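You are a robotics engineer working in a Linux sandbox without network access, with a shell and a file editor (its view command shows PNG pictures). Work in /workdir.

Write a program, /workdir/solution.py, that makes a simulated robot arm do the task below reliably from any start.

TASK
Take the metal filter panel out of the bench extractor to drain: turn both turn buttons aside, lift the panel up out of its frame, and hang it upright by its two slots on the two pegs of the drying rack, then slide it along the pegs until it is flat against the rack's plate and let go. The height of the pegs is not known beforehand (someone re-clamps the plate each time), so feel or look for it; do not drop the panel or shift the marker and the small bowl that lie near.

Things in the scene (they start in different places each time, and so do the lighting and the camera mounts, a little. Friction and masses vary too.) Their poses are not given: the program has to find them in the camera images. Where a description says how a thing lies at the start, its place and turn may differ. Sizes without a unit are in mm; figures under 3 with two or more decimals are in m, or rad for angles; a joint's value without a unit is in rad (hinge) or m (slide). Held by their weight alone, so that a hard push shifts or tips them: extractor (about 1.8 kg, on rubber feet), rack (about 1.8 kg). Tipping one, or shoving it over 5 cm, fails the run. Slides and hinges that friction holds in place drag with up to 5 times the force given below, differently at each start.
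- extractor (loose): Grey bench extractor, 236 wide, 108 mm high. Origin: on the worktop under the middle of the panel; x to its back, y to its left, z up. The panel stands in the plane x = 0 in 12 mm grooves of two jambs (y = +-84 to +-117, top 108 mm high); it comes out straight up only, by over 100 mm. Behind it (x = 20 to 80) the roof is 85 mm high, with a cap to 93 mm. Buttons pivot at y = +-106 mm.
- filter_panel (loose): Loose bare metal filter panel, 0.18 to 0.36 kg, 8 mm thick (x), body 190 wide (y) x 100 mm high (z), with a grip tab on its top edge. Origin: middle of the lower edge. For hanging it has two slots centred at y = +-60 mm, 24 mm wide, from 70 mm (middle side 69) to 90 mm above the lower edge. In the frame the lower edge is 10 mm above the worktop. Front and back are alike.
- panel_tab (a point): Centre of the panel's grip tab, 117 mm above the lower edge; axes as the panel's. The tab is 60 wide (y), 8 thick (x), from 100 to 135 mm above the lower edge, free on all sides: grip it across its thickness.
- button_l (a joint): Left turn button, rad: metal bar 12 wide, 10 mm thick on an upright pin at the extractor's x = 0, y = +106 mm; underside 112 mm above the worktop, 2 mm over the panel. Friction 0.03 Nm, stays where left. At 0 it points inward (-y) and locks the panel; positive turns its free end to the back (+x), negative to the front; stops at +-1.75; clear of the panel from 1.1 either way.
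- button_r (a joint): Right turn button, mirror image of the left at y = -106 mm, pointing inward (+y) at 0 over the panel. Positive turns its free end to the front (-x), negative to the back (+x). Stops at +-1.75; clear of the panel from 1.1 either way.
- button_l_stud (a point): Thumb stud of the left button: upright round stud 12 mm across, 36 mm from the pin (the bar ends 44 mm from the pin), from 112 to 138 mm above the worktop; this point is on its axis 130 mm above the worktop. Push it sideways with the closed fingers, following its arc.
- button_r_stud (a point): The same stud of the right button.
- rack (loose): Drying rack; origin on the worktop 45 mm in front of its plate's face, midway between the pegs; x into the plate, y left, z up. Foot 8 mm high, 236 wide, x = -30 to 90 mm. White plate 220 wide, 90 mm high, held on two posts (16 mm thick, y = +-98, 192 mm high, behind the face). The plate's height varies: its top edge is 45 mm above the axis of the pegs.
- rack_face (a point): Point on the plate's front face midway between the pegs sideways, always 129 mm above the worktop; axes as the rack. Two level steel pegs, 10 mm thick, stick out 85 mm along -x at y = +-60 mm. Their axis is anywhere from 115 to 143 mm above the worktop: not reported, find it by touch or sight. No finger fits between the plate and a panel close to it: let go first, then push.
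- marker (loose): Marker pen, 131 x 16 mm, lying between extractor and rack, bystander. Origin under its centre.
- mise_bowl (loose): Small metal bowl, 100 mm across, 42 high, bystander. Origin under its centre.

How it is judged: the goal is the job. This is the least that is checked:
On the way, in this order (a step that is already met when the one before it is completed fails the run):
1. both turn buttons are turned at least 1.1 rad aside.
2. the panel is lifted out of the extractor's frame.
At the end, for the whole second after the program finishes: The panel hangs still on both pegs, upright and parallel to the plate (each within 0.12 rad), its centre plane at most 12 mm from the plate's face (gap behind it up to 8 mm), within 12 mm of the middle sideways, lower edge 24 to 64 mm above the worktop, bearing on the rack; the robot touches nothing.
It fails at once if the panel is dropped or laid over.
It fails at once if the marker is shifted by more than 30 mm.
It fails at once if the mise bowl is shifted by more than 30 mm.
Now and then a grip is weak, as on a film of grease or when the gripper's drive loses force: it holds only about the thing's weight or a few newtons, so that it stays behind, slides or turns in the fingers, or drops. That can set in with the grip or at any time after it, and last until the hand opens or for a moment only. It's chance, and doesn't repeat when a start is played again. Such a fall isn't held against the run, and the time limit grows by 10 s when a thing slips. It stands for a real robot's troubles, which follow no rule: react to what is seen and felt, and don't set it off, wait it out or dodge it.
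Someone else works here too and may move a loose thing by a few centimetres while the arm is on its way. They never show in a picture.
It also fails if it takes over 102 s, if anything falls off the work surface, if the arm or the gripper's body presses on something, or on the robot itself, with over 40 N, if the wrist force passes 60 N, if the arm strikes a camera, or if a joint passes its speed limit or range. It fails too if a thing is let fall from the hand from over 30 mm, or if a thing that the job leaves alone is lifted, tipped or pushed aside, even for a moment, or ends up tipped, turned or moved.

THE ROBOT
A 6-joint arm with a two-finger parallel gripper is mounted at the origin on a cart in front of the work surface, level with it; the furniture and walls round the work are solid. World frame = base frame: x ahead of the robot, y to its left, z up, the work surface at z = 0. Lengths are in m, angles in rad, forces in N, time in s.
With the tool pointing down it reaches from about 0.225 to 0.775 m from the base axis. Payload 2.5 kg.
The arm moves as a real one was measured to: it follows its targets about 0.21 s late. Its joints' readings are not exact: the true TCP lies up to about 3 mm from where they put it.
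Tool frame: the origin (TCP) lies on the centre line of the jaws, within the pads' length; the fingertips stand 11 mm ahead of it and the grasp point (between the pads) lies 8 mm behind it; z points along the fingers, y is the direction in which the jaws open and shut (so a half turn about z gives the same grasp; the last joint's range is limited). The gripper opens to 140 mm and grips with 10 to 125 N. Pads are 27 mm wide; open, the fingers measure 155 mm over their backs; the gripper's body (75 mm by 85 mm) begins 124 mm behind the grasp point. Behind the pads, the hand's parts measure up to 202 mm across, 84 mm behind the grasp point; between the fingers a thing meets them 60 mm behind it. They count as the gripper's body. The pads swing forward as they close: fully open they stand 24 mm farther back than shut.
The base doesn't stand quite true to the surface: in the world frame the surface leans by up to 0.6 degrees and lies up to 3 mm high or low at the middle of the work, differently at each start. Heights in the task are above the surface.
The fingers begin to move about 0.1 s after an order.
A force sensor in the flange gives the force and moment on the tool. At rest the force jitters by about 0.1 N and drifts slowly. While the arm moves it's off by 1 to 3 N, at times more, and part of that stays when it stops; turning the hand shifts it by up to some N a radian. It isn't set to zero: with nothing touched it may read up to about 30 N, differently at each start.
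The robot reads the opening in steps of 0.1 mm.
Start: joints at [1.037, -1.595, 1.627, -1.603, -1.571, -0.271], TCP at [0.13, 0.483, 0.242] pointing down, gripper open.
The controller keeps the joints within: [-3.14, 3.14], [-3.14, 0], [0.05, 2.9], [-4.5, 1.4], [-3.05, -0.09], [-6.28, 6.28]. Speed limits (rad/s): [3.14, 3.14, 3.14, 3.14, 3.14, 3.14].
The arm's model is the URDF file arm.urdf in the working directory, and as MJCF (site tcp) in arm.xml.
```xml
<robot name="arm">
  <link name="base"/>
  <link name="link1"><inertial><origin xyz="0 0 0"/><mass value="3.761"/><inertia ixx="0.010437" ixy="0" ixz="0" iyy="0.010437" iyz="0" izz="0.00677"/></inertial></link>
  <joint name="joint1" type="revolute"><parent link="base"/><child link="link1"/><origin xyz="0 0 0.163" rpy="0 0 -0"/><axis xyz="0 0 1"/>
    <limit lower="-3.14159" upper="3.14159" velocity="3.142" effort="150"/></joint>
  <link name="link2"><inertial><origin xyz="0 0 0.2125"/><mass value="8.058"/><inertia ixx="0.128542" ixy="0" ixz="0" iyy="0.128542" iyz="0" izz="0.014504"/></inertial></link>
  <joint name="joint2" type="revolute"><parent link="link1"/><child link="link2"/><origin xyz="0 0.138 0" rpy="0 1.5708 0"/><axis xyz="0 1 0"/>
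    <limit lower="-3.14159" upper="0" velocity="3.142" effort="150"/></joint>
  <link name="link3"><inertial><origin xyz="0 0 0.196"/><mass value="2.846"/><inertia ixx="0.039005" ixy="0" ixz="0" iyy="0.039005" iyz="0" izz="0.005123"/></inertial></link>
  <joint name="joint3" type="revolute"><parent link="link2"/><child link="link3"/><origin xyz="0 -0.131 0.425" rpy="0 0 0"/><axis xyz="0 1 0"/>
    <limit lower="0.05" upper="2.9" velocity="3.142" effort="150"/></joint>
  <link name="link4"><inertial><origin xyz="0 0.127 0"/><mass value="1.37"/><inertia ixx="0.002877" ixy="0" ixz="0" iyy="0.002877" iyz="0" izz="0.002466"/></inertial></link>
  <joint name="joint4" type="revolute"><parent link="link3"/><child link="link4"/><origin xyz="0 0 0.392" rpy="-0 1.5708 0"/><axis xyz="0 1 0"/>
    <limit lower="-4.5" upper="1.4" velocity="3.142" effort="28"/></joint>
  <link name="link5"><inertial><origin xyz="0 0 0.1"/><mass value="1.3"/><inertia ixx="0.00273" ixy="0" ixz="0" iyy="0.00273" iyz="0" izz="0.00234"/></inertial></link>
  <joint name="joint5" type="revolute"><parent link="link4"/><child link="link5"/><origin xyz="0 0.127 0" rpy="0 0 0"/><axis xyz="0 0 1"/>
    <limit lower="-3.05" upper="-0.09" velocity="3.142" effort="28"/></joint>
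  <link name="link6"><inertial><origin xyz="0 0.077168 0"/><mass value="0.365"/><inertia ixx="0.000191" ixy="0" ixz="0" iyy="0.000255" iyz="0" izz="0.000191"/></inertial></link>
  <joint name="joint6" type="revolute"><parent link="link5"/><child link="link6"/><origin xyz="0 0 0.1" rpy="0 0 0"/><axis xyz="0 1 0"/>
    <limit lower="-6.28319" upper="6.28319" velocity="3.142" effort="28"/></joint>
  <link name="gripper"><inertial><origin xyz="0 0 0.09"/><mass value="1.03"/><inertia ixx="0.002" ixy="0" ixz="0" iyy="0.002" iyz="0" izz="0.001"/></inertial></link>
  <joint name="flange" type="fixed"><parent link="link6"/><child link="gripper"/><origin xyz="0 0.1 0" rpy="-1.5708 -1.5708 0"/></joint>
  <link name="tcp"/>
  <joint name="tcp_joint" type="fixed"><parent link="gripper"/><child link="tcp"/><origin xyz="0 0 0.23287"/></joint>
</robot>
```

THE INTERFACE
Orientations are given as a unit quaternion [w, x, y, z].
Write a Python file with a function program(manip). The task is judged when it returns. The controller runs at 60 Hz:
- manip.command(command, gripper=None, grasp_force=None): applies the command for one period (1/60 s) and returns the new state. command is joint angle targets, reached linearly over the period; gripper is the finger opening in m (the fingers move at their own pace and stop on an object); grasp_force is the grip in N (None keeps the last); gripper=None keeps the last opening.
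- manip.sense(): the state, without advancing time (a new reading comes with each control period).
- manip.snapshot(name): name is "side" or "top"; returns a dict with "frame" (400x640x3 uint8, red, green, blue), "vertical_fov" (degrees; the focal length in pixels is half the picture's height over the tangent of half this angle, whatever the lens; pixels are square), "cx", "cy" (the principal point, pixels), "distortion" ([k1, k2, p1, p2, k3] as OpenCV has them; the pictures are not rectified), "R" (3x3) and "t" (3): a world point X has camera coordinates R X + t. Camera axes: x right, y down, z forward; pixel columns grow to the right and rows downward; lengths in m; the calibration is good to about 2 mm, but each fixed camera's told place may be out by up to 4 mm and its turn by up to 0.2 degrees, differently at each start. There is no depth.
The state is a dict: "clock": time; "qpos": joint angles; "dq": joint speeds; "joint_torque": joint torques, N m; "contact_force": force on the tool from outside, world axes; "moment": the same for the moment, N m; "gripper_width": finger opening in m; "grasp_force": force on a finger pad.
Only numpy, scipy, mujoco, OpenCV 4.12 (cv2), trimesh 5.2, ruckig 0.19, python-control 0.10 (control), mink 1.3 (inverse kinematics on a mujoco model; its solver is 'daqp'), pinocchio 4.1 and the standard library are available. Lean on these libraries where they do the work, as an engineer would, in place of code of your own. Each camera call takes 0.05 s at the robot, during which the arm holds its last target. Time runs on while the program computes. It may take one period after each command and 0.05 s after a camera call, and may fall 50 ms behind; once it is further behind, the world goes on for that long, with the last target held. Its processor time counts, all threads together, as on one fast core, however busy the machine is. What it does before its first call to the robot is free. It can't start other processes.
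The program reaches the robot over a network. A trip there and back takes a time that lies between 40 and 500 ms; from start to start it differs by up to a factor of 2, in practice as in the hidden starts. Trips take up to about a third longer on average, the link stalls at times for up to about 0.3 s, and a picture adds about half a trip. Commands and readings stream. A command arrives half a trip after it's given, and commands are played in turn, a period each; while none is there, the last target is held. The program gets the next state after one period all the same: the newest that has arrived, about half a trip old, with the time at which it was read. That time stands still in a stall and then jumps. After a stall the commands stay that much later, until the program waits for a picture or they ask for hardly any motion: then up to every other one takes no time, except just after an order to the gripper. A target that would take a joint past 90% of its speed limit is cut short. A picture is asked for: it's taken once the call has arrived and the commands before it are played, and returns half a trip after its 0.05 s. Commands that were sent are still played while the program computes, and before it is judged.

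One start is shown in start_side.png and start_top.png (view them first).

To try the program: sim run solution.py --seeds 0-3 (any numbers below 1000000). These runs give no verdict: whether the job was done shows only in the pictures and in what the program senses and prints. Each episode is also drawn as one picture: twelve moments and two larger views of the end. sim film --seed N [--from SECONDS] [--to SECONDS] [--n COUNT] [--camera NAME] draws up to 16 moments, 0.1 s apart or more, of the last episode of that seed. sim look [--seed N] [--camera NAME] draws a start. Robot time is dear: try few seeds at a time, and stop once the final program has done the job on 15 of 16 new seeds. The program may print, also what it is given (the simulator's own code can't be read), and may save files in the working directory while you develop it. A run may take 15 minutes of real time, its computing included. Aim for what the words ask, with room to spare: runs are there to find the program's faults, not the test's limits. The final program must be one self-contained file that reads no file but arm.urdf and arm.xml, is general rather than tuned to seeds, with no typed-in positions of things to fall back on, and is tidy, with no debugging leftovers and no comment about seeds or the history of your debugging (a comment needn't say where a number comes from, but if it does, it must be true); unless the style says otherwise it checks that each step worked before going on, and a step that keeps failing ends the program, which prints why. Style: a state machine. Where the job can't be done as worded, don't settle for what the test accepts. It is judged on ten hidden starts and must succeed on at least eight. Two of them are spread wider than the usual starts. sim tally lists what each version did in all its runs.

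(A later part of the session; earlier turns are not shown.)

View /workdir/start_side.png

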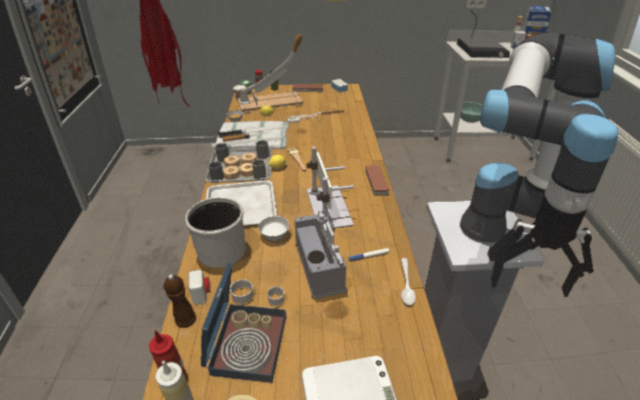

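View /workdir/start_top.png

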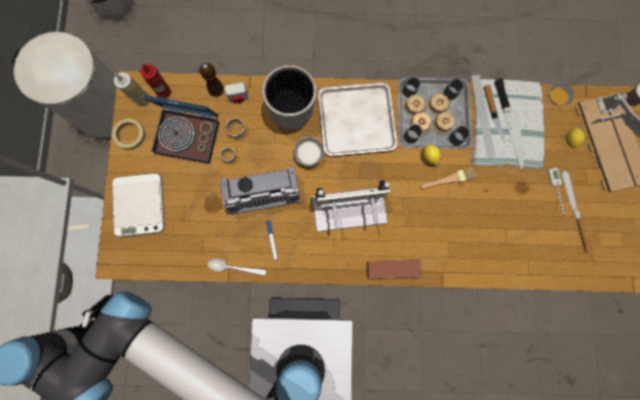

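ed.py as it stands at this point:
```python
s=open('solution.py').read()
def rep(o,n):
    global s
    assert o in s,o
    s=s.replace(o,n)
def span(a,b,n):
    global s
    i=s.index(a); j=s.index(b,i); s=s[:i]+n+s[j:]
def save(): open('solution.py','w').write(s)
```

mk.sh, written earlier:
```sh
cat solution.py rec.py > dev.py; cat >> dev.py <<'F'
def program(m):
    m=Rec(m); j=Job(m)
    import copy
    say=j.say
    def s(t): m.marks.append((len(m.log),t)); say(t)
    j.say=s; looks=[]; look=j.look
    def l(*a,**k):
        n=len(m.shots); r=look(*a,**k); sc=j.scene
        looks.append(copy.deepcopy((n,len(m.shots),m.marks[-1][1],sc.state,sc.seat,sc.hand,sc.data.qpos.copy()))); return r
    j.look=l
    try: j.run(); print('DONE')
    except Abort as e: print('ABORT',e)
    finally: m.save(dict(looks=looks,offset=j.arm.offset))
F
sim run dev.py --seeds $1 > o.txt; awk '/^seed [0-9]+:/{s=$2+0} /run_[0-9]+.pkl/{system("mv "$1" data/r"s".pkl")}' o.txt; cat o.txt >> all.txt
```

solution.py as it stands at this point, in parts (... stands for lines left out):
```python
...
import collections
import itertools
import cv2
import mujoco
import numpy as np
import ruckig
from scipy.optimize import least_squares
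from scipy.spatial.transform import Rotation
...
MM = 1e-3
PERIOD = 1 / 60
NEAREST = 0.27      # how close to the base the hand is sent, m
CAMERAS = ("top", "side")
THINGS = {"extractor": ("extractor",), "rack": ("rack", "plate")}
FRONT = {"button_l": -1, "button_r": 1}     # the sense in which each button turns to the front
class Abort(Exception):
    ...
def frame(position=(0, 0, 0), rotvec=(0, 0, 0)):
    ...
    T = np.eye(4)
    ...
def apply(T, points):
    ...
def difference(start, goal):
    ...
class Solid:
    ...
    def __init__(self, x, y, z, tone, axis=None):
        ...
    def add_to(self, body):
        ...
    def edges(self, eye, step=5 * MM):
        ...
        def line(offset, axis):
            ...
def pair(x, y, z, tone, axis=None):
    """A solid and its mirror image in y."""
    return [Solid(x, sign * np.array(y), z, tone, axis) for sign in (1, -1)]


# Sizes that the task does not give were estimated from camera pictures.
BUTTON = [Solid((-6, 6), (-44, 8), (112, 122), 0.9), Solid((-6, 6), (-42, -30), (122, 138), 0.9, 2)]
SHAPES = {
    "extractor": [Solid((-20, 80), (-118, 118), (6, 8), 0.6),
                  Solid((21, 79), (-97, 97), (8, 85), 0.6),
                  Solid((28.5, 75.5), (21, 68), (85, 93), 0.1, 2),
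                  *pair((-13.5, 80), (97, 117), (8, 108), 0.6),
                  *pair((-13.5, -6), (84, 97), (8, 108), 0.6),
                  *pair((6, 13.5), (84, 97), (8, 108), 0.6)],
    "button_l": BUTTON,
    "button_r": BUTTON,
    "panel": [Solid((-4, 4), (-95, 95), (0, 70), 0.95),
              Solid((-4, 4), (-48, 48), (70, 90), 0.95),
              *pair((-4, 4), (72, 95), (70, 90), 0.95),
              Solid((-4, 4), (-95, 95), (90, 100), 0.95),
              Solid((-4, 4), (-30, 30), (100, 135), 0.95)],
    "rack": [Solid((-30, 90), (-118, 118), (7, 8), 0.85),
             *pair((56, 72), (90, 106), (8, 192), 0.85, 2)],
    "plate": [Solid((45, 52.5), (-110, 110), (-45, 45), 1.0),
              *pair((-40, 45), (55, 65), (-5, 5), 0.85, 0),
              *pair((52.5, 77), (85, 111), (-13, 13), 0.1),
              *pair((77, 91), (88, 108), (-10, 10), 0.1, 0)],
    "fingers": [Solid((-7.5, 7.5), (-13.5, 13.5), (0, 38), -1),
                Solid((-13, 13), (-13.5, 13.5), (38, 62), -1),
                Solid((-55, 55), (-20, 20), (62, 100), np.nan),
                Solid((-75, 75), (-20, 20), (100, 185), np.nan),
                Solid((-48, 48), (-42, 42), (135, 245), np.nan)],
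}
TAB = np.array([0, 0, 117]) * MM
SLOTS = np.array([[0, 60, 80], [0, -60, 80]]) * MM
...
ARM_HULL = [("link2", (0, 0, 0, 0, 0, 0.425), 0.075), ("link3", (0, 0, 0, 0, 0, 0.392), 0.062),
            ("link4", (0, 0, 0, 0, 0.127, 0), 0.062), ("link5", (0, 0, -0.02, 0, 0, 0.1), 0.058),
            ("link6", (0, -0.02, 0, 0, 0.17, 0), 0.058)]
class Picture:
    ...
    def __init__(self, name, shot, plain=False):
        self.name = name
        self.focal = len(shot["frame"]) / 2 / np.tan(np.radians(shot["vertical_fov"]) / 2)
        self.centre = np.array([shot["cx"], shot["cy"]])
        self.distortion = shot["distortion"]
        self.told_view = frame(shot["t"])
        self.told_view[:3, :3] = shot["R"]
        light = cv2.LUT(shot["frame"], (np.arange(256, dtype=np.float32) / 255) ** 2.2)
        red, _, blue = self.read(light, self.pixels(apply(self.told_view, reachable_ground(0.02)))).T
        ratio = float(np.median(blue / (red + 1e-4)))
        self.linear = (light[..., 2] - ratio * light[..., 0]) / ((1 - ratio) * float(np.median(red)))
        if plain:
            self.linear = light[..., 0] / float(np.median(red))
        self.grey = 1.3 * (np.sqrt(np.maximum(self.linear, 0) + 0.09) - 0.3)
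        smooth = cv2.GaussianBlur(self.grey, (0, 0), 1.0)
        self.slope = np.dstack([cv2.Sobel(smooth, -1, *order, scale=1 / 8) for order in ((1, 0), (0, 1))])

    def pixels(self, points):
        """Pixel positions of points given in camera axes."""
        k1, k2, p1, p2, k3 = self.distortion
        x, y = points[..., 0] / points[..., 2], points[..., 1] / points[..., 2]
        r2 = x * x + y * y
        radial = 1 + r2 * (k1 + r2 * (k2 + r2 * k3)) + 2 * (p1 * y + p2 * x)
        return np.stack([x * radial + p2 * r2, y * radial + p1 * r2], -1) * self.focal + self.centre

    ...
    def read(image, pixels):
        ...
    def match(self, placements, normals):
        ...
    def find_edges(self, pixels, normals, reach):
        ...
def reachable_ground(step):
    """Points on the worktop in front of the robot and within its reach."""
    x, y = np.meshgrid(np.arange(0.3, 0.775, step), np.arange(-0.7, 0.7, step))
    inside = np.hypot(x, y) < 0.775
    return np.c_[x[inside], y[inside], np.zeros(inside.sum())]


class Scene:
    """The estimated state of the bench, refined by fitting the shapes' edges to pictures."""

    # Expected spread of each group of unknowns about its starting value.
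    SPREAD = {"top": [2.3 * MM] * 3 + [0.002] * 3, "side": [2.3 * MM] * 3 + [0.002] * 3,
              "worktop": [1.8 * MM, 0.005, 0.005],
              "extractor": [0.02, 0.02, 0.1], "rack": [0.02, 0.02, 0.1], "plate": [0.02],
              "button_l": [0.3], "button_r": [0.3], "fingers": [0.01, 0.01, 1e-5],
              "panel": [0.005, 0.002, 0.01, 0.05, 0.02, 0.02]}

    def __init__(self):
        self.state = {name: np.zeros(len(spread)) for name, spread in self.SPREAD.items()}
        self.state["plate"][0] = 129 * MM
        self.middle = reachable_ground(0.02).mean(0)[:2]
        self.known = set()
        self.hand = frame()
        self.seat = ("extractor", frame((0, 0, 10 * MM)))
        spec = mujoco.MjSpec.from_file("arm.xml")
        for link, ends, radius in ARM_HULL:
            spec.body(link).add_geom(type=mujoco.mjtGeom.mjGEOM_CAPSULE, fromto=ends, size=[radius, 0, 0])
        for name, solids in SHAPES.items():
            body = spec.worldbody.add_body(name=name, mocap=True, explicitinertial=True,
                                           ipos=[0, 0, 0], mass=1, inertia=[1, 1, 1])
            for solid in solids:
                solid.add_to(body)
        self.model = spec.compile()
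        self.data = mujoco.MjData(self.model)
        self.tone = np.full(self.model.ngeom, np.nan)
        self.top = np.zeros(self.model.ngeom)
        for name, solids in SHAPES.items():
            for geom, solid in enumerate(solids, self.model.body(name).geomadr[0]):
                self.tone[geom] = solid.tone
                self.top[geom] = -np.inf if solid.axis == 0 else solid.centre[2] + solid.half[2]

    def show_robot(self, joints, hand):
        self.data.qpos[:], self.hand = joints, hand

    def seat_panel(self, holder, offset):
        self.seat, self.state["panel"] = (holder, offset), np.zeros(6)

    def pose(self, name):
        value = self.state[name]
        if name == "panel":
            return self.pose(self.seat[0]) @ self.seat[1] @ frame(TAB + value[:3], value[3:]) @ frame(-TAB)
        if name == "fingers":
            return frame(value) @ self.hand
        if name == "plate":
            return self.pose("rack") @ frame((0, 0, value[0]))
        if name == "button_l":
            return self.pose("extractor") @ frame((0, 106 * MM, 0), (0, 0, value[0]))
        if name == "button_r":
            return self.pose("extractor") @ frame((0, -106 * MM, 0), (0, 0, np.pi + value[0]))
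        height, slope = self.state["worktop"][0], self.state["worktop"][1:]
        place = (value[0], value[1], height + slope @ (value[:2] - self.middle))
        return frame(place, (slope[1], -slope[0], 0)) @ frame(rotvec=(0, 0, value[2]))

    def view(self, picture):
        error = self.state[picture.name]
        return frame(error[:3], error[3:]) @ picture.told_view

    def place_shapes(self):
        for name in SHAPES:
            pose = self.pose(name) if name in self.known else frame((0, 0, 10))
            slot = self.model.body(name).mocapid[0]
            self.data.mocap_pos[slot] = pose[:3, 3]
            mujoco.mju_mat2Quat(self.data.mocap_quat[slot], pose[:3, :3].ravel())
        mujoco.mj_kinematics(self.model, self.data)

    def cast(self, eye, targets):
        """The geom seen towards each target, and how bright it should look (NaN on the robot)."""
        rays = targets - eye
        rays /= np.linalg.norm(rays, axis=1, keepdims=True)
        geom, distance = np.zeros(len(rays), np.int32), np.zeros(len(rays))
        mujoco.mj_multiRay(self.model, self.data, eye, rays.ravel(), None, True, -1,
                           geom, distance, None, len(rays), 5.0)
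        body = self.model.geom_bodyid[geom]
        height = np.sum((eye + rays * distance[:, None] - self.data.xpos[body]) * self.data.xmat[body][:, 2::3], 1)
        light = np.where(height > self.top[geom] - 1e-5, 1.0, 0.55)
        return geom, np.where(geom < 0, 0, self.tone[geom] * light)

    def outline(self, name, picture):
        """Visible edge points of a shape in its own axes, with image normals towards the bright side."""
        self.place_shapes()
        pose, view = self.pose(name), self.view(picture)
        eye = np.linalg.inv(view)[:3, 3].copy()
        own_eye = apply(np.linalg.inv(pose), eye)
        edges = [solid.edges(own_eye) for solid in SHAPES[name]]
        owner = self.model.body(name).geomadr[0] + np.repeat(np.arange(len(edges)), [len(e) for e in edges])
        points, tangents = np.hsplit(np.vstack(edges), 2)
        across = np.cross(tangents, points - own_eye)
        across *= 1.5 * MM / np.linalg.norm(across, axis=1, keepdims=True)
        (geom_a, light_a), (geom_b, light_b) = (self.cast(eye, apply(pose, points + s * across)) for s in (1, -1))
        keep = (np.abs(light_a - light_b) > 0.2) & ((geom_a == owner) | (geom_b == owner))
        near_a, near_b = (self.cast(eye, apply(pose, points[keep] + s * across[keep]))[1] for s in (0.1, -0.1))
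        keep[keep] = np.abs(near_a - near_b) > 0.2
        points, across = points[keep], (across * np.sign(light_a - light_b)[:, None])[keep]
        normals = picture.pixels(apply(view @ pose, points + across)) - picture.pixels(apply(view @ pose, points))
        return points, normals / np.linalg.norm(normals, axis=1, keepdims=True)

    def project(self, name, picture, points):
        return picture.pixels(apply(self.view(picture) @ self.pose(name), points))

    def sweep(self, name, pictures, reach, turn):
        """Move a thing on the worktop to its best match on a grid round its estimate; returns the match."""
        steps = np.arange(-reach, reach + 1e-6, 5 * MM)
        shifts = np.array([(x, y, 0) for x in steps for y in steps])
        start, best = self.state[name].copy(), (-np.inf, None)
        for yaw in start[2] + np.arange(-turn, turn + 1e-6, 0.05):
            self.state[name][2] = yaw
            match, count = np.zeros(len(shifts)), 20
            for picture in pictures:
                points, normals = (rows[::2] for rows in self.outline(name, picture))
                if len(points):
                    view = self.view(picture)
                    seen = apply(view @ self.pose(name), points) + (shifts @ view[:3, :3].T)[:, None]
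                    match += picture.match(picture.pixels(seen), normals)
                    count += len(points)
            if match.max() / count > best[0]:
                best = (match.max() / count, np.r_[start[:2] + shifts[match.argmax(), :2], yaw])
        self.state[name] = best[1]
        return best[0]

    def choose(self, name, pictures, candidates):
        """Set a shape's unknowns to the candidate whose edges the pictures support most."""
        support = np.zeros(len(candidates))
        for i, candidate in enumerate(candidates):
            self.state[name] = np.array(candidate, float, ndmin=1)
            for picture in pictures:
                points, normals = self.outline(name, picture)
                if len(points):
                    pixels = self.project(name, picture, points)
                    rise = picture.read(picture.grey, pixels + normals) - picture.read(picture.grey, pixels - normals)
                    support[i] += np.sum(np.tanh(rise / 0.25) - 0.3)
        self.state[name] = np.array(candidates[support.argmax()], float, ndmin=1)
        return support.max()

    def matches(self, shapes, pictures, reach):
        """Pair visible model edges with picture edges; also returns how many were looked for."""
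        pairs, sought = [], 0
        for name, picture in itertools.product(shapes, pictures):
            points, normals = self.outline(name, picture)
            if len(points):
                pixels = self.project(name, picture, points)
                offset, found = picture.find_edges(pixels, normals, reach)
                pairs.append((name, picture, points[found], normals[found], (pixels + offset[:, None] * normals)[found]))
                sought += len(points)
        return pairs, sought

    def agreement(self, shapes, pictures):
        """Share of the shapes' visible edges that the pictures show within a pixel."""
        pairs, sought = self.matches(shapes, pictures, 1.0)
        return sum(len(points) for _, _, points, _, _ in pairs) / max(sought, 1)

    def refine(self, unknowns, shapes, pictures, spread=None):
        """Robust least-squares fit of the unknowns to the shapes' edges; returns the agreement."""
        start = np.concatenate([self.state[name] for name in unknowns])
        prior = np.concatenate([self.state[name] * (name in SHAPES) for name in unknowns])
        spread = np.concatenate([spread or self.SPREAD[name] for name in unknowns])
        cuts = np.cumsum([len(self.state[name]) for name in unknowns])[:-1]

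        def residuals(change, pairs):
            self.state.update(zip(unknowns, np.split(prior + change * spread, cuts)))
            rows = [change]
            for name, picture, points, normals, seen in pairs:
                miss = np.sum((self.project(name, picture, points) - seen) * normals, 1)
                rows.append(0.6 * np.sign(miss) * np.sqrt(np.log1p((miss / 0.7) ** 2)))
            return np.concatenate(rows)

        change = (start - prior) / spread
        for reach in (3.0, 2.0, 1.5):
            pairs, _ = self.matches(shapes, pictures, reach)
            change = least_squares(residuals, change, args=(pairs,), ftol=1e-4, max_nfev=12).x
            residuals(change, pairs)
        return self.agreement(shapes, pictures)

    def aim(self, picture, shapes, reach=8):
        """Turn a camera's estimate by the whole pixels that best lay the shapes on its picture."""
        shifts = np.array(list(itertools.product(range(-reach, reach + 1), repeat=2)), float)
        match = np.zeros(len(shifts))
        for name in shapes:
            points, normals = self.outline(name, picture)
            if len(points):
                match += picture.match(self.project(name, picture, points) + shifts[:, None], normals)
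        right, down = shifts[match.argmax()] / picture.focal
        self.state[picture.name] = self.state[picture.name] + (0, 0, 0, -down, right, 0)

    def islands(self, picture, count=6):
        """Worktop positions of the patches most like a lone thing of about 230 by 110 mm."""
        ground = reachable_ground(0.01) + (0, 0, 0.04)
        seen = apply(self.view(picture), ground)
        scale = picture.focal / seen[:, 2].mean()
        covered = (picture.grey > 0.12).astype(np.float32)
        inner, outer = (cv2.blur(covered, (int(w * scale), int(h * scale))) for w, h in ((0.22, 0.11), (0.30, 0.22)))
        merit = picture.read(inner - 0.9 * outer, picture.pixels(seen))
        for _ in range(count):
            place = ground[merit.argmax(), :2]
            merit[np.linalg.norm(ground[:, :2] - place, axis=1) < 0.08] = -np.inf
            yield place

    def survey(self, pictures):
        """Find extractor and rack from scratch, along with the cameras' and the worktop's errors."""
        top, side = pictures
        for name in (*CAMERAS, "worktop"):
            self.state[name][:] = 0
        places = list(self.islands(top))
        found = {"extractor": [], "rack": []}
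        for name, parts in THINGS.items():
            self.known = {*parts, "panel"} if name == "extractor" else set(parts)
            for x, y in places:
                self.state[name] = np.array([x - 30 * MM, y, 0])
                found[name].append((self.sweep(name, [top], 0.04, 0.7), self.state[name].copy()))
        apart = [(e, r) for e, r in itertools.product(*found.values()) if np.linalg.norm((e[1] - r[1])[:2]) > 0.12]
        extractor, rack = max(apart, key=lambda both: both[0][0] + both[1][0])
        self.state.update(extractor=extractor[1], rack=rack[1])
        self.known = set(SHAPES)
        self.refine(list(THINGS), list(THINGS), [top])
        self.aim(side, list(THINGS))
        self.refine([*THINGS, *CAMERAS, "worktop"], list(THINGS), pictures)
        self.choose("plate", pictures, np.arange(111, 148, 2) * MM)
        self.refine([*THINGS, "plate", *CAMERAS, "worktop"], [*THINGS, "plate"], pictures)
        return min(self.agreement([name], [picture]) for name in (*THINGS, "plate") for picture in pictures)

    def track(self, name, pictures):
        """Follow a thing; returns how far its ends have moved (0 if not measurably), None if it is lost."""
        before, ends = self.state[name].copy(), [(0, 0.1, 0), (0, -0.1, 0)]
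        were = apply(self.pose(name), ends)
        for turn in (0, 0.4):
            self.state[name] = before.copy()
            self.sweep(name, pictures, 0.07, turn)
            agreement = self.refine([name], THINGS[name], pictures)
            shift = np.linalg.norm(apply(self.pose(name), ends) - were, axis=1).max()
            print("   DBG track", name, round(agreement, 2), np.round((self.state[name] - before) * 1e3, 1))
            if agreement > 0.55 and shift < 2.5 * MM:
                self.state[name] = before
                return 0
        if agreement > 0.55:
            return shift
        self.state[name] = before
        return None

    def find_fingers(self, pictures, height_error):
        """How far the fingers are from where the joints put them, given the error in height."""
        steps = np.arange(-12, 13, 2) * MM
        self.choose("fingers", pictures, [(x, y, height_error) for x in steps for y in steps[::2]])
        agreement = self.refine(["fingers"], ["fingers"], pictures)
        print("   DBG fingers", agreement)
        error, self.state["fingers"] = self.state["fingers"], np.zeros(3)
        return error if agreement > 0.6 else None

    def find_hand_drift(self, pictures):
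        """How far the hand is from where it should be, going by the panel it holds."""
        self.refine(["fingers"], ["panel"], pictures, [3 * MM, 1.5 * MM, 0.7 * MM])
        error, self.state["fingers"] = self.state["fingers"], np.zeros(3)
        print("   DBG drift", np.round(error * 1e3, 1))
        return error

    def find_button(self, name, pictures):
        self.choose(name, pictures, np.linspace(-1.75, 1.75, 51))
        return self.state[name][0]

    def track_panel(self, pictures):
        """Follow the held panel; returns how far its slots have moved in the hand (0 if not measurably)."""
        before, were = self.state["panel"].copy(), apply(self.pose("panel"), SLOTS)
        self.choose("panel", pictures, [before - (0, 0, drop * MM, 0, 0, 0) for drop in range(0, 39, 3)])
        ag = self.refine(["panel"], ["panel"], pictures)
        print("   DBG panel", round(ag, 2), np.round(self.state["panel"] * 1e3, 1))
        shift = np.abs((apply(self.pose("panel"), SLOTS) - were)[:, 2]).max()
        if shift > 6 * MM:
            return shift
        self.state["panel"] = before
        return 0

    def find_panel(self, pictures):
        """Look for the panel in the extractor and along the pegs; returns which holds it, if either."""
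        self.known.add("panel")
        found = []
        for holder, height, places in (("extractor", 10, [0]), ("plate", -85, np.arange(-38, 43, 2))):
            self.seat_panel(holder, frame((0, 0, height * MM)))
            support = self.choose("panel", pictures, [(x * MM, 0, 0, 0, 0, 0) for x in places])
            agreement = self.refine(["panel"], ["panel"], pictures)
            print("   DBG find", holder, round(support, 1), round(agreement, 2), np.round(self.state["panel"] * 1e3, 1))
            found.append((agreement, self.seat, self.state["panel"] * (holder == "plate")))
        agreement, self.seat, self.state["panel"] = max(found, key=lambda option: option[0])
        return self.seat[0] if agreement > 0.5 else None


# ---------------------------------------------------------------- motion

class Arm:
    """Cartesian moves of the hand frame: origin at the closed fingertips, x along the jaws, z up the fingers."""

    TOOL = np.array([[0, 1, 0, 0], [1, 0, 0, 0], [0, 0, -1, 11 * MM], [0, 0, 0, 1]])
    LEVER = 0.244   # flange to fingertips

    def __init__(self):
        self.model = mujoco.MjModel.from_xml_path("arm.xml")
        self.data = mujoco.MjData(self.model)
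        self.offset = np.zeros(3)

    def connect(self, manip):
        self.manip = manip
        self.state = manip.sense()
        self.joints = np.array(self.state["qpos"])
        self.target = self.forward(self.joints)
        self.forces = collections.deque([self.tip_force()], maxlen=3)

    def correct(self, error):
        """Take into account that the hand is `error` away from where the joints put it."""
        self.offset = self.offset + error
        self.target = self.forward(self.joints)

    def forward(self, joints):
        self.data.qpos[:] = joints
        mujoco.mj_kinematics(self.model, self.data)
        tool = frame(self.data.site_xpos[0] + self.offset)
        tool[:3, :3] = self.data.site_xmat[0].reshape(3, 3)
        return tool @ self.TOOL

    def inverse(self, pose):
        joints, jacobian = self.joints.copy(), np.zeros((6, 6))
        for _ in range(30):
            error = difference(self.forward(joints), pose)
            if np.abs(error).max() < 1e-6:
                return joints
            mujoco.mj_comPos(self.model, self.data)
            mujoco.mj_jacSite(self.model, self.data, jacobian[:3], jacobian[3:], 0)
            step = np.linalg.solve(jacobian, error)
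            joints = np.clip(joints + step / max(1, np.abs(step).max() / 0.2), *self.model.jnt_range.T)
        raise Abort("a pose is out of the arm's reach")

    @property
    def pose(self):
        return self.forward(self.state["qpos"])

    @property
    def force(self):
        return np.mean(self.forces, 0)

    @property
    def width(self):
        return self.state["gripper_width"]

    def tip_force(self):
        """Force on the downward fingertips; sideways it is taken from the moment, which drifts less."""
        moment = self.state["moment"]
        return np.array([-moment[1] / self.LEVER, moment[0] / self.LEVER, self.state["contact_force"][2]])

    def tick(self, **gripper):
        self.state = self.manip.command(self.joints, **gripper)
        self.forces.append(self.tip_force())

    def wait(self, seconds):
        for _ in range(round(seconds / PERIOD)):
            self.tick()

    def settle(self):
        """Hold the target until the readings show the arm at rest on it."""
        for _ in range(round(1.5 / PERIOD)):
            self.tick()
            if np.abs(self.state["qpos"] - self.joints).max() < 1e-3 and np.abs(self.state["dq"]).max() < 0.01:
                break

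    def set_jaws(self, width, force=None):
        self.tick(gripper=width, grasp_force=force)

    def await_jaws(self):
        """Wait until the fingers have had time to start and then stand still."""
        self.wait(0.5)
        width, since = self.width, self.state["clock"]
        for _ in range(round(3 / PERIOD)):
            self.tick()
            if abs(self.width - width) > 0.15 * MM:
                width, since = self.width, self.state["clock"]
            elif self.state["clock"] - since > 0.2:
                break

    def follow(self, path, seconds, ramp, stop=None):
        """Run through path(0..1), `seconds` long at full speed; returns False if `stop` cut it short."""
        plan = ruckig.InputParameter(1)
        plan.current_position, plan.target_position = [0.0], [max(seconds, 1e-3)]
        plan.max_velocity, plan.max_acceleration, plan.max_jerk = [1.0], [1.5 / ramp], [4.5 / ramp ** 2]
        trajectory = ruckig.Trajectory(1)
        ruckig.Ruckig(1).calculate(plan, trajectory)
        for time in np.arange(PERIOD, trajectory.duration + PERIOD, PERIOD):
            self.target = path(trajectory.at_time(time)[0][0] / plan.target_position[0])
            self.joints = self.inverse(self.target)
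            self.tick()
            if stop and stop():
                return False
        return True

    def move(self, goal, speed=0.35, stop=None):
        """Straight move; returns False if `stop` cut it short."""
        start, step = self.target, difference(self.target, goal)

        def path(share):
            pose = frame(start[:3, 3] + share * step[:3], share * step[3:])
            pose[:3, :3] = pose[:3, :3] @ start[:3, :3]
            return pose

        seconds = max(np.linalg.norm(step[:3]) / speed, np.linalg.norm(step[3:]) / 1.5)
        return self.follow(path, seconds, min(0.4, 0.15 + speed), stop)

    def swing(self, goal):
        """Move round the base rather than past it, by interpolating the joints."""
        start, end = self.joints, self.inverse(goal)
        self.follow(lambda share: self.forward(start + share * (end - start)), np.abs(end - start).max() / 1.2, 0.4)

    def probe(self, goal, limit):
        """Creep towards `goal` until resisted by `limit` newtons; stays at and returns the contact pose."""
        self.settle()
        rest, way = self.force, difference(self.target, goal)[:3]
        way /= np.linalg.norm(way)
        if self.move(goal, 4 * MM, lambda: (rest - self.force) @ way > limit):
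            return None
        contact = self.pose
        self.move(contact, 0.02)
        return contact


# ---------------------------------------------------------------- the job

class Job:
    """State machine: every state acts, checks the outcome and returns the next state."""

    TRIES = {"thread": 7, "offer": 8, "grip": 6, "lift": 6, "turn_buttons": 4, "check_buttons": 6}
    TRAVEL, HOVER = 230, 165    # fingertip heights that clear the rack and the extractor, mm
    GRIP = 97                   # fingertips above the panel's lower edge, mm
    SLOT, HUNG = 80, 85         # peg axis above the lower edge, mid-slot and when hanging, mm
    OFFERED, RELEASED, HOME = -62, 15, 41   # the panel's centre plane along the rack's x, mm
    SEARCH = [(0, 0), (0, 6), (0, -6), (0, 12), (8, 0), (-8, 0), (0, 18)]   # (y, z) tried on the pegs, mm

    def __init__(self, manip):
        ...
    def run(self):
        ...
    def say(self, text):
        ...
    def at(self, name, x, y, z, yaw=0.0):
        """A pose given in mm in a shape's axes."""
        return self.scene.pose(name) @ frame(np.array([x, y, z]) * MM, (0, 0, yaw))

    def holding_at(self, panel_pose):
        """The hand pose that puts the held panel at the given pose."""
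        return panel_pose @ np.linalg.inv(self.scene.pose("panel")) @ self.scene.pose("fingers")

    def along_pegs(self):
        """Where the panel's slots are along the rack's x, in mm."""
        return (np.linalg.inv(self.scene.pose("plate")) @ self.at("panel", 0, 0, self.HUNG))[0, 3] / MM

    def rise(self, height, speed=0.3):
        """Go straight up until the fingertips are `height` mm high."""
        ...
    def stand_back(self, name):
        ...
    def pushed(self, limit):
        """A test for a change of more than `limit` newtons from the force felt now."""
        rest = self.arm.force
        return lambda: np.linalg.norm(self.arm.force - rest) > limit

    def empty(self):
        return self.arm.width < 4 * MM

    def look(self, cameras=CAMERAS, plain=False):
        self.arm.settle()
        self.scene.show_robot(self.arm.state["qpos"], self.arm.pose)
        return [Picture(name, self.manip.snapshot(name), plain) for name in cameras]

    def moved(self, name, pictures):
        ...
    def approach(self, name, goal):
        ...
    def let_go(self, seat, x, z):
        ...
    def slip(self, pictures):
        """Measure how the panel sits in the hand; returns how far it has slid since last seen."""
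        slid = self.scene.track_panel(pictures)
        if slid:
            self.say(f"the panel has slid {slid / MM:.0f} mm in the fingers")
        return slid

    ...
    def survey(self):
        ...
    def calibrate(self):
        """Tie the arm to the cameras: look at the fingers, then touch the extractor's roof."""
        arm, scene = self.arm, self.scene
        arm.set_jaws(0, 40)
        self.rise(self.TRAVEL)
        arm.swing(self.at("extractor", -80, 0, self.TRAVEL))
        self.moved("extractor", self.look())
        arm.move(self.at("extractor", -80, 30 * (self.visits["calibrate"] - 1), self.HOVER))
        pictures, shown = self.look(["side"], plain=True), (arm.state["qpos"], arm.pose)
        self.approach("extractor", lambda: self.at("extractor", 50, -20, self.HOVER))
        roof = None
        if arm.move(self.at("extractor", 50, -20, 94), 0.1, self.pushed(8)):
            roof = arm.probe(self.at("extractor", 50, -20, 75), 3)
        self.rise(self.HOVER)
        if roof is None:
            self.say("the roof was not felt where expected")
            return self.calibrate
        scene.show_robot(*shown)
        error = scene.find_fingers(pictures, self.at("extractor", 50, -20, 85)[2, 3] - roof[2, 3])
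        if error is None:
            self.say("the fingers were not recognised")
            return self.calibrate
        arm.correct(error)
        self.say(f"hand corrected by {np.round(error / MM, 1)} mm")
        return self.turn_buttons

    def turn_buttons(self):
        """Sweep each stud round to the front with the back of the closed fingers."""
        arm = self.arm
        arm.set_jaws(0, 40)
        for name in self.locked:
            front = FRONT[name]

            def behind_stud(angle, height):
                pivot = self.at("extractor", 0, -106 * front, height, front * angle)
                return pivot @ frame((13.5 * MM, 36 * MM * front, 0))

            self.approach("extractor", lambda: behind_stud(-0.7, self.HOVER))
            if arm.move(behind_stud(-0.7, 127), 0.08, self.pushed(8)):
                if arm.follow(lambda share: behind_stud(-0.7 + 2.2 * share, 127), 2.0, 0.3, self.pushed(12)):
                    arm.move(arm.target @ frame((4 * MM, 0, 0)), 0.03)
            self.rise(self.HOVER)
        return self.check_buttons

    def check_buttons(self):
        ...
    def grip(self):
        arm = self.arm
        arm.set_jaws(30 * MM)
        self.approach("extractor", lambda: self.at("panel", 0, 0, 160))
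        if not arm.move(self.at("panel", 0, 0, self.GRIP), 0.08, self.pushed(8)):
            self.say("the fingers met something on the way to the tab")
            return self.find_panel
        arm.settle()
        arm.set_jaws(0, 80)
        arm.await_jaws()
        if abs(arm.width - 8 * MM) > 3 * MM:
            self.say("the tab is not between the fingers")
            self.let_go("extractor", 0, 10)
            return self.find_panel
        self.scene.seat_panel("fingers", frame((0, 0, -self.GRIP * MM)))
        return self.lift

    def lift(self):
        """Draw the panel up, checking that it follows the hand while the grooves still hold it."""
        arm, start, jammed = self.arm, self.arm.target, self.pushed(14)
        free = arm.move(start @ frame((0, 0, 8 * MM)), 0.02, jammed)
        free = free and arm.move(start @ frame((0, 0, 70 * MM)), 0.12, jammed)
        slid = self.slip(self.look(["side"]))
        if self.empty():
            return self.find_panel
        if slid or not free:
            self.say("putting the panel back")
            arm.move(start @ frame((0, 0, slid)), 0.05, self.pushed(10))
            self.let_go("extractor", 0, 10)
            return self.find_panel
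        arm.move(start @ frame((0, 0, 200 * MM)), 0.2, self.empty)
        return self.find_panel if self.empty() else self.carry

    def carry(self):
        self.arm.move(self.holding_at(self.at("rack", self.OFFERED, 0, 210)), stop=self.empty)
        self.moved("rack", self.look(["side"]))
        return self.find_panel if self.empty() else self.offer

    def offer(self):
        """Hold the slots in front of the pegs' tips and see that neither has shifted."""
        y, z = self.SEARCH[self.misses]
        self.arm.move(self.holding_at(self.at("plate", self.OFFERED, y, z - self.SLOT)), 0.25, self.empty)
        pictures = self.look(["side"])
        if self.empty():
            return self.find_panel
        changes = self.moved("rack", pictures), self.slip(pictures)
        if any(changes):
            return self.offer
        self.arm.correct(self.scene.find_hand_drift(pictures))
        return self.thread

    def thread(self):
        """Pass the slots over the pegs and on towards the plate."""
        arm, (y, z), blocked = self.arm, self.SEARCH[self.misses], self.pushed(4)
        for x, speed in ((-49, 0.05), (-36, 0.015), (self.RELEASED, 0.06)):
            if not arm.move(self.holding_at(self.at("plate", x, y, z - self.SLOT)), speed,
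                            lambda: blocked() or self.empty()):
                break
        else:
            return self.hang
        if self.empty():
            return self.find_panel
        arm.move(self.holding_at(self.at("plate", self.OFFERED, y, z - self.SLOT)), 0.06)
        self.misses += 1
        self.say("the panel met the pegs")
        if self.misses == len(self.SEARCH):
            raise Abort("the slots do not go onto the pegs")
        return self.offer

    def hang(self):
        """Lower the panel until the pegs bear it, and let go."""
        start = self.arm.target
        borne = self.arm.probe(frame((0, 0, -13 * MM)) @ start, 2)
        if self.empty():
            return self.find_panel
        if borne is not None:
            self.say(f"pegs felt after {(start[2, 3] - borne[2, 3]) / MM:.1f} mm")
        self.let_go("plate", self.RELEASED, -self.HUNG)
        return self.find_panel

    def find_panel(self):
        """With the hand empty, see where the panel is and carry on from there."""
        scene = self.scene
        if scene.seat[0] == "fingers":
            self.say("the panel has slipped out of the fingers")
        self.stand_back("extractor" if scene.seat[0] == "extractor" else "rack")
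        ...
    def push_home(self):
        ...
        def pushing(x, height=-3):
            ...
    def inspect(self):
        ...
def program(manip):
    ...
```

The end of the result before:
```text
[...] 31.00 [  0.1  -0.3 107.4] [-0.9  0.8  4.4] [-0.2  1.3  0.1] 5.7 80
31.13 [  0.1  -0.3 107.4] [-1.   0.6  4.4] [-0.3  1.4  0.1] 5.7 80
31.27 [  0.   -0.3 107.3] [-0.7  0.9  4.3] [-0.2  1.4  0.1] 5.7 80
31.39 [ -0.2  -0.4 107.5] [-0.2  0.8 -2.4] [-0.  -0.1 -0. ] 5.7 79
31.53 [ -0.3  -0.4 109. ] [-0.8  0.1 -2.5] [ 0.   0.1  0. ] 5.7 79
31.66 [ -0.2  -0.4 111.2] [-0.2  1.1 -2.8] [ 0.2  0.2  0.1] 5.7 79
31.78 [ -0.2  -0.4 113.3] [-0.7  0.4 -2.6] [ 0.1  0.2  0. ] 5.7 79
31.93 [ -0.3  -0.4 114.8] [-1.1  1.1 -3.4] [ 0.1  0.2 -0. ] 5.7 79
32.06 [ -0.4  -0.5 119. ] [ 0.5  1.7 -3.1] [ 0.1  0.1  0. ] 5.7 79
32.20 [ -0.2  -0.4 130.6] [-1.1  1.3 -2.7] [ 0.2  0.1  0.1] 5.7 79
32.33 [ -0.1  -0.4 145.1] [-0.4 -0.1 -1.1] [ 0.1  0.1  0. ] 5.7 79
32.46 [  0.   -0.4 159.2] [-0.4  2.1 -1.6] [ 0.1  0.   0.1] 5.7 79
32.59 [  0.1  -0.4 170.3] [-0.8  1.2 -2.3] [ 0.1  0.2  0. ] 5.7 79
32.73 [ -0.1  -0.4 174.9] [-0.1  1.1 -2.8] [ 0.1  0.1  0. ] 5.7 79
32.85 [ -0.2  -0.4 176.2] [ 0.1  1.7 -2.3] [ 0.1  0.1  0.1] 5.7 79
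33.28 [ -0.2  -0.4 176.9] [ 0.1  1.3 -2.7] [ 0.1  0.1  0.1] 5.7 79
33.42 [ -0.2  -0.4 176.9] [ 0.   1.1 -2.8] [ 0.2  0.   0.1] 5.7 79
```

```bash
cd /workdir; python3 - <<'E'
from ed import *
span('    "fingers": [Solid((-7.5','                Solid((-55','''    "fingers": [*(Solid((3 * sign, 10.5 * sign), (-13.5, 13.5), (0, 38), -1) for sign in (1, -1)),
                *(Solid((3 * sign, 16 * sign), (-13.5, 13.5), (38, 62), -1) for sign in (1, -1)),
''')
rep("        self.name = name\n","        self.name, self.shot = name, shot\n")
rep('''    def pixels(self''','''    def plain(self):
        return Picture(self.name, self.shot, plain=True)

    def pixels(self''')
span("    def find_fingers(","    def find_button(",'''    def find_fingers(self, pictures, height_error=None):
        """How far the fingers are from where the joints put them, or None if they are not recognised.

        With the error in height given the search is wide; without, it is for a small drift.
        """
        pictures, spread = [picture.plain() for picture in pictures], [3 * MM, 3 * MM, 1.2 * MM]
        if height_error is not None:
            steps, spread = np.arange(-16, 17, 2) * MM, None
            self.choose("fingers", pictures, [(x, y, height_error) for x in steps for y in steps[::2]])
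        agreement = self.refine(["fingers"], ["fingers"], pictures, spread)
        error, self.state["fingers"] = self.state["fingers"], np.zeros(3)
        print("   DBG fingers", round(agreement, 2), np.round(error * 1e3, 1))
        return error if agreement > 0.6 else None

''')
span("    def track_panel(","    def find_panel(",'''    def track_panel(self, pictures):
        """Follow the held panel; returns how far a slot has sunk in the hand (0 if not measurably)."""
        before, were = self.state["panel"].copy(), apply(self.pose("panel"), SLOTS)
        self.choose("panel", pictures, [before - (0, 0, drop * MM, 0, 0, 0) for drop in range(-2, 38, 2)])
        ag = self.refine(["panel"], ["panel"], pictures, [2 * MM, 1 * MM, 10 * MM, 0.04, 0.008, 0.008])
        print("   DBG panel", round(ag, 2), np.round(self.state["panel"] * 1e3, 1))
        sunk = (were - apply(self.pose("panel"), SLOTS))[:, 2].max()
        if sunk > 3.5 * MM:
            return sunk
        self.state["panel"] = before
        return 0

''')
span("    def probe(","\n\n# ------",'''    def probe(self, goal, limit):
        """Creep towards `goal` until resisted by `limit` newtons; stays at and returns the contact pose.

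        The target never leads the newest reading by much, which bounds the force whatever the link does.
        """
        self.settle()
        start, rest, way = self.target, self.force, difference(self.target, goal)[:3]
        length, sent = np.linalg.norm(way), 0
        way /= length
        for _ in range(round(length / (1.5 * MM) / PERIOD)):
            reached = difference(start, self.pose)[:3] @ way
            if (rest - self.force) @ way > limit:
                self.send(frame(reached * way) @ start)
                return self.target
            if sent >= length:
                break
            sent = min(sent + 4 * MM * PERIOD, reached + 1.0 * MM)
            self.send(frame(sent * way) @ start)
        return None
''')
rep('''            self.target = path(trajectory.at_time(time)[0][0] / plan.target_position[0])
            self.joints = self.inverse(self.target)
            self.tick()
''','''            self.send(path(trajectory.at_time(time)[0][0] / plan.target_position[0]))
''')
rep('''    def wait(self''','''    def send(self, pose):
        self.target, self.joints = pose, self.inverse(pose)
        self.tick()

    def wait(self''')
rep("def look(self, cameras=CAMERAS, plain=False)","def look(self, cameras=CAMERAS)")
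rep("self.manip.snapshot(name), plain)","self.manip.snapshot(name))")
rep('''self.look(["side"], plain=True), (arm.state["qpos"], arm.pose)
''','''self.look(["side"]), (arm.state["qpos"], arm.pose)
        arm.set_jaws(0)
''')
rep('''        arm.set_jaws(0, 40)
        self.rise(self.TRAVEL)''','''        arm.set_jaws(6 * MM, 40)
        self.rise(self.TRAVEL)''')
rep('50, -20, 94), 0.1','50, -20, 97), 0.1'); rep("50, -20, 75), 3)","50, -20, 75), 2.5)")
rep("self.pushed(12)","self.pushed(20)")
rep("self.arm.width < 4 * MM","self.arm.width < 2.5 * MM")
rep("if abs(arm.width - 8 * MM) > 3 * MM:","if self.empty() or arm.width > 12 * MM:")
rep('''    def look(self''','''    def weak(self):
        return self.arm.state["grasp_force"] < self.GRIP_FORCE / 3

    def look(self''')
rep("arm.set_jaws(0, 80)","arm.set_jaws(0, self.GRIP_FORCE)")
span("    SLOT, HUNG =","    SEARCH",'''    GRIP_FORCE = 80
    SLOT = 81.5                 # mid-slot above the lower edge, plus the 1.5 by which the pegs look too high, mm
    HUNG = 85                   # peg axis above the lower edge of the hanging panel, mm
    CLEAR, OFFERED, RELEASED, HOME = -90, -55, 15, 41   # the panel's centre plane along the rack's x, mm
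''')
rep('''        slid = self.scene.track_panel(pictures)
''','''        drift = self.scene.find_fingers(pictures)
        if drift is not None:
            self.arm.correct(drift)
            self.scene.show_robot(self.arm.state["qpos"], self.arm.pose)
        slid = self.scene.track_panel(pictures)
''')
span("    def lift(self)","    def hang(self)",'''    def lift(self):
        """Draw the panel up, checking that it follows the hand while the grooves still hold it."""
        arm, start, jammed = self.arm, self.arm.target, self.pushed(20)
        sound = all(arm.move(start @ frame((0, 0, height * MM)), speed, lambda: jammed() or self.weak())
                    for height, speed in ((6, 0.012), (70, 0.12)))
        drawn = arm.target[2, 3] - start[2, 3]
        pictures = self.look(["side"])
        if self.empty():
            return self.find_panel
        slid = self.slip(pictures)
        if slid or not sound or self.weak():
            self.say("the panel does not come up properly: putting it back")
            arm.move(arm.target @ frame((0, 0, min(slid + 3 * MM - drawn, 0))), 0.06, self.pushed(10))
            self.let_go("extractor", 0, 10)
            return self.find_panel
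        arm.move(arm.target @ frame((0, 0, 200 * MM - drawn)), 0.2, self.empty)
        return self.find_panel if self.empty() else self.carry

    def carry(self):
        """Cross above everything and come down well in front of the pegs."""
        arm = self.arm
        if arm.move(self.holding_at(self.at("rack", self.CLEAR, 0, 210)), stop=self.empty):
            self.moved("rack", self.look(["side"]))
            arm.move(self.holding_at(self.at("plate", self.CLEAR, 0, -self.SLOT)), 0.25, self.empty)
            self.moved("rack", self.look(["side"]))
        return self.find_panel if self.empty() else self.offer

    def offer(self):
        """Hold the slots in front of the pegs' tips and see that neither has shifted."""
        self.arm.move(self.threading(self.OFFERED), 0.08, self.pushed(4))
        pictures = self.look(["side"])
        if self.empty():
            return self.find_panel
        if any([self.moved("rack", pictures), self.slip(pictures)]):
            self.misses = 0
            return self.offer
        return self.thread

    def thread(self):
        """Pass the slots over the pegs and on towards the plate."""
        blocked = self.pushed(3)
        if all(self.arm.move(self.threading(x), speed, lambda: blocked() or self.empty())
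               for x, speed in ((-49, 0.04), (-37, 0.015), (self.RELEASED, 0.06))):
            return self.hang
        if self.empty():
            return self.find_panel
        self.say("the panel met the pegs")
        self.arm.move(self.threading(self.OFFERED), 0.06)
        self.misses += 1
        if self.misses == len(self.SEARCH):
            raise Abort("the slots do not go onto the pegs")
        return self.offer

''')
rep('''    def along_pegs(''','''    def threading(self, x):
        """The hand pose that has the slots round the pegs' axes, the panel at `x` mm in the rack."""
        y, z = self.SEARCH[self.misses]
        return self.holding_at(self.at("plate", x, y, z - self.SLOT))

    def along_pegs(''')
save()
E
cat > sum.sh <<'E'
grep -E 'seed .*:.*\(|peaks|felt|moved|slid|slip|DONE|Done|Stopped|ABORT|buttons at|hangs|met |back|not |Error|fail|corrected' o.txt | sed 's/(forces smoothed.*limit)//'
E
sh mk.sh 8-13; sh sum.sh; grep -E 'DBG (fingers|panel)' o.txt
```

```text
seed 8: ran (65.68 s, 4.38 s of it while the program computed)
  peaks : {'wrist_N': 7.67, 'joint_speed': 0.61}; upsets: ['rack was moved 16 mm at 40.8 s']
     14.1 s  hand corrected by [ 1.5 -7.4 -1.4] mm
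     28.7 s  buttons at -1.54 and 1.47 rad
     41.2 s  the rack has moved by 16 mm
     48.2 s  pegs felt after 6.3 mm
     60.0 s  plate felt 0.3 mm early
     63.4 s  the panel hangs 0.0 mm from the plate
    DONE
seed 9: ran (62.9 s, 4.23 s of it while the program computed)
  peaks : {'wrist_N': 9.63, 'joint_speed': 0.53}; upsets: ['rack was moved 22 mm at 39.3 s']
     13.5 s  hand corrected by [ 2.5 -8.5 -4. ] mm
     27.9 s  buttons at -1.68 and 1.40 rad
     39.7 s  the rack has moved by 22 mm
     46.1 s  pegs felt after 6.6 mm
     57.1 s  plate felt 2.1 mm early
     60.6 s  the panel hangs -0.6 mm from the plate
    DONE
seed 10: ran (62.72 s, 4.14 s of it while the program computed)
  peaks : {'wrist_N': 10.42, 'joint_speed': 0.66}
     12.8 s  hand corrected by [ 1.6 -3.1 -4.5] mm
     27.4 s  buttons at -1.47 and 1.47 rad
     45.2 s  pegs felt after 4.0 mm
     57.1 s  plate felt 0.7 mm early
     60.5 s  the panel hangs 0.1 mm from the plate
    DONE
seed 11: ran (63.17 s, 4.28 s of it while the program computed)
  peaks : {'wrist_N': 9.15, 'joint_speed': 0.64}
     13.7 s  hand corrected by [ 1.2 -7.9 -0.1] mm
     28.1 s  buttons at -1.47 and 1.33 rad
     46.0 s  pegs felt after 6.4 mm
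     57.6 s  plate felt 0.4 mm early
     61.0 s  the panel hangs -0.1 mm from the plate
    DONE
seed 12: ran (77.55 s, 5.21 s of it while the program computed)
  peaks : {'wrist_N': 9.25, 'joint_speed': 0.54}
     14.8 s  hand corrected by [-2.2 -7.8 -3.6] mm
     29.4 s  buttons at -1.40 and 1.47 rad
     34.6 s  the panel does not come up properly: putting it back
     39.5 s  buttons at -1.54 and 1.47 rad
     59.2 s  pegs felt after 6.9 mm
     71.8 s  plate felt 0.8 mm early
     75.2 s  the panel hangs 0.4 mm from the plate
    DONE
seed 13: ran (69.03 s, 4.6 s of it while the program computed)
  peaks : {'wrist_N': 10.28, 'joint_speed': 0.54}; upsets: ['rack was moved 32 mm at 4.1 s']
     15.5 s  hand corrected by [-1.8 -8.7 -2.2] mm
     30.4 s  the rack has moved by 32 mm
     30.4 s  buttons at -1.47 and 1.47 rad
     50.2 s  pegs felt after 7.0 mm
     63.0 s  plate felt -0.3 mm early
     66.7 s  the panel hangs -0.3 mm from the plate
    DONE
       DBG fingers 1.0 [ 1.5 -7.4 -1.4]
       DBG fingers 0.93 [-0.1 -0.5  0.1]
       DBG panel 0.93 [ 1.2 -0.2 -0.5  4.  -1.6  1.6]
       DBG fingers 0.92 [-2.5 -0.6  0.3]
       DBG panel 0.8 [ 0.4 -0.   3.  -1.6  0.9  2.2]
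       DBG fingers 1.0 [ 2.5 -8.5 -4. ]
       DBG fingers 1.0 [ 0.2  0.1 -0. ]
       DBG panel 0.98 [ 2.2 -0.2  0.6 13.1  0.1 -1.5]
       DBG fingers 0.96 [ 1.7  0.6 -0.2]
       DBG panel 0.94 [ 1.8 -0.3  1.5 -1.8  3.  -0.6]
       DBG fingers 1.0 [ 1.6 -3.1 -4.5]
       DBG fingers 1.0 [ 0.1  0.1 -0. ]
       DBG panel 0.96 [ 0.3 -0.   0.4 -1.3 -0.4  0.3]
       DBG fingers 1.0 [-1.1 -0.9  0.3]
       DBG panel 0.86 [ 1.5 -0.2  1.9 -1.   4.1  0. ]
       DBG fingers 1.0 [ 1.2 -7.9 -0.1]
       DBG fingers 0.91 [0.2 0.1 0. ]
       DBG panel 0.95 [-0.3 -0.   2.2 -3.6 -0.3  0.5]
       DBG fingers 1.0 [-1.4 -0.5  0.2]
       DBG panel 0.98 [ -0.2  -0.    0.6 -14.    7.5  -5.6]
       DBG fingers 1.0 [-2.2 -7.8 -3.6]
       DBG fingers 0.69 [-0.7  0.6 -0.1]
       DBG panel 0.96 [ 1.4  0.   2.6 -1.1  0.4  0.6]
       DBG fingers 1.0 [ 1.5  0.1 -0.1]
       DBG panel 0.96 [ 0.5 -0.   0.6 -2.1 -0.4 -0.3]
       DBG fingers 1.0 [ 1.2  1.3 -0.2]
       DBG panel 0.75 [  0.3  -0.    1.1 -12.6   2.   -1. ]
       DBG fingers 1.0 [-1.8 -8.7 -2.2]
       DBG fingers 1.0 [ 0.9  0.7 -0.2]
       DBG panel 1.0 [ 0.2 -0.   1.1 -1.2  0.7 -0.1]
       DBG fingers 1.0 [ 1.3  1.  -0.2]
       DBG panel 1.0 [  0.4  -0.    3.4 -11.6  -5.3   7.9]
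```

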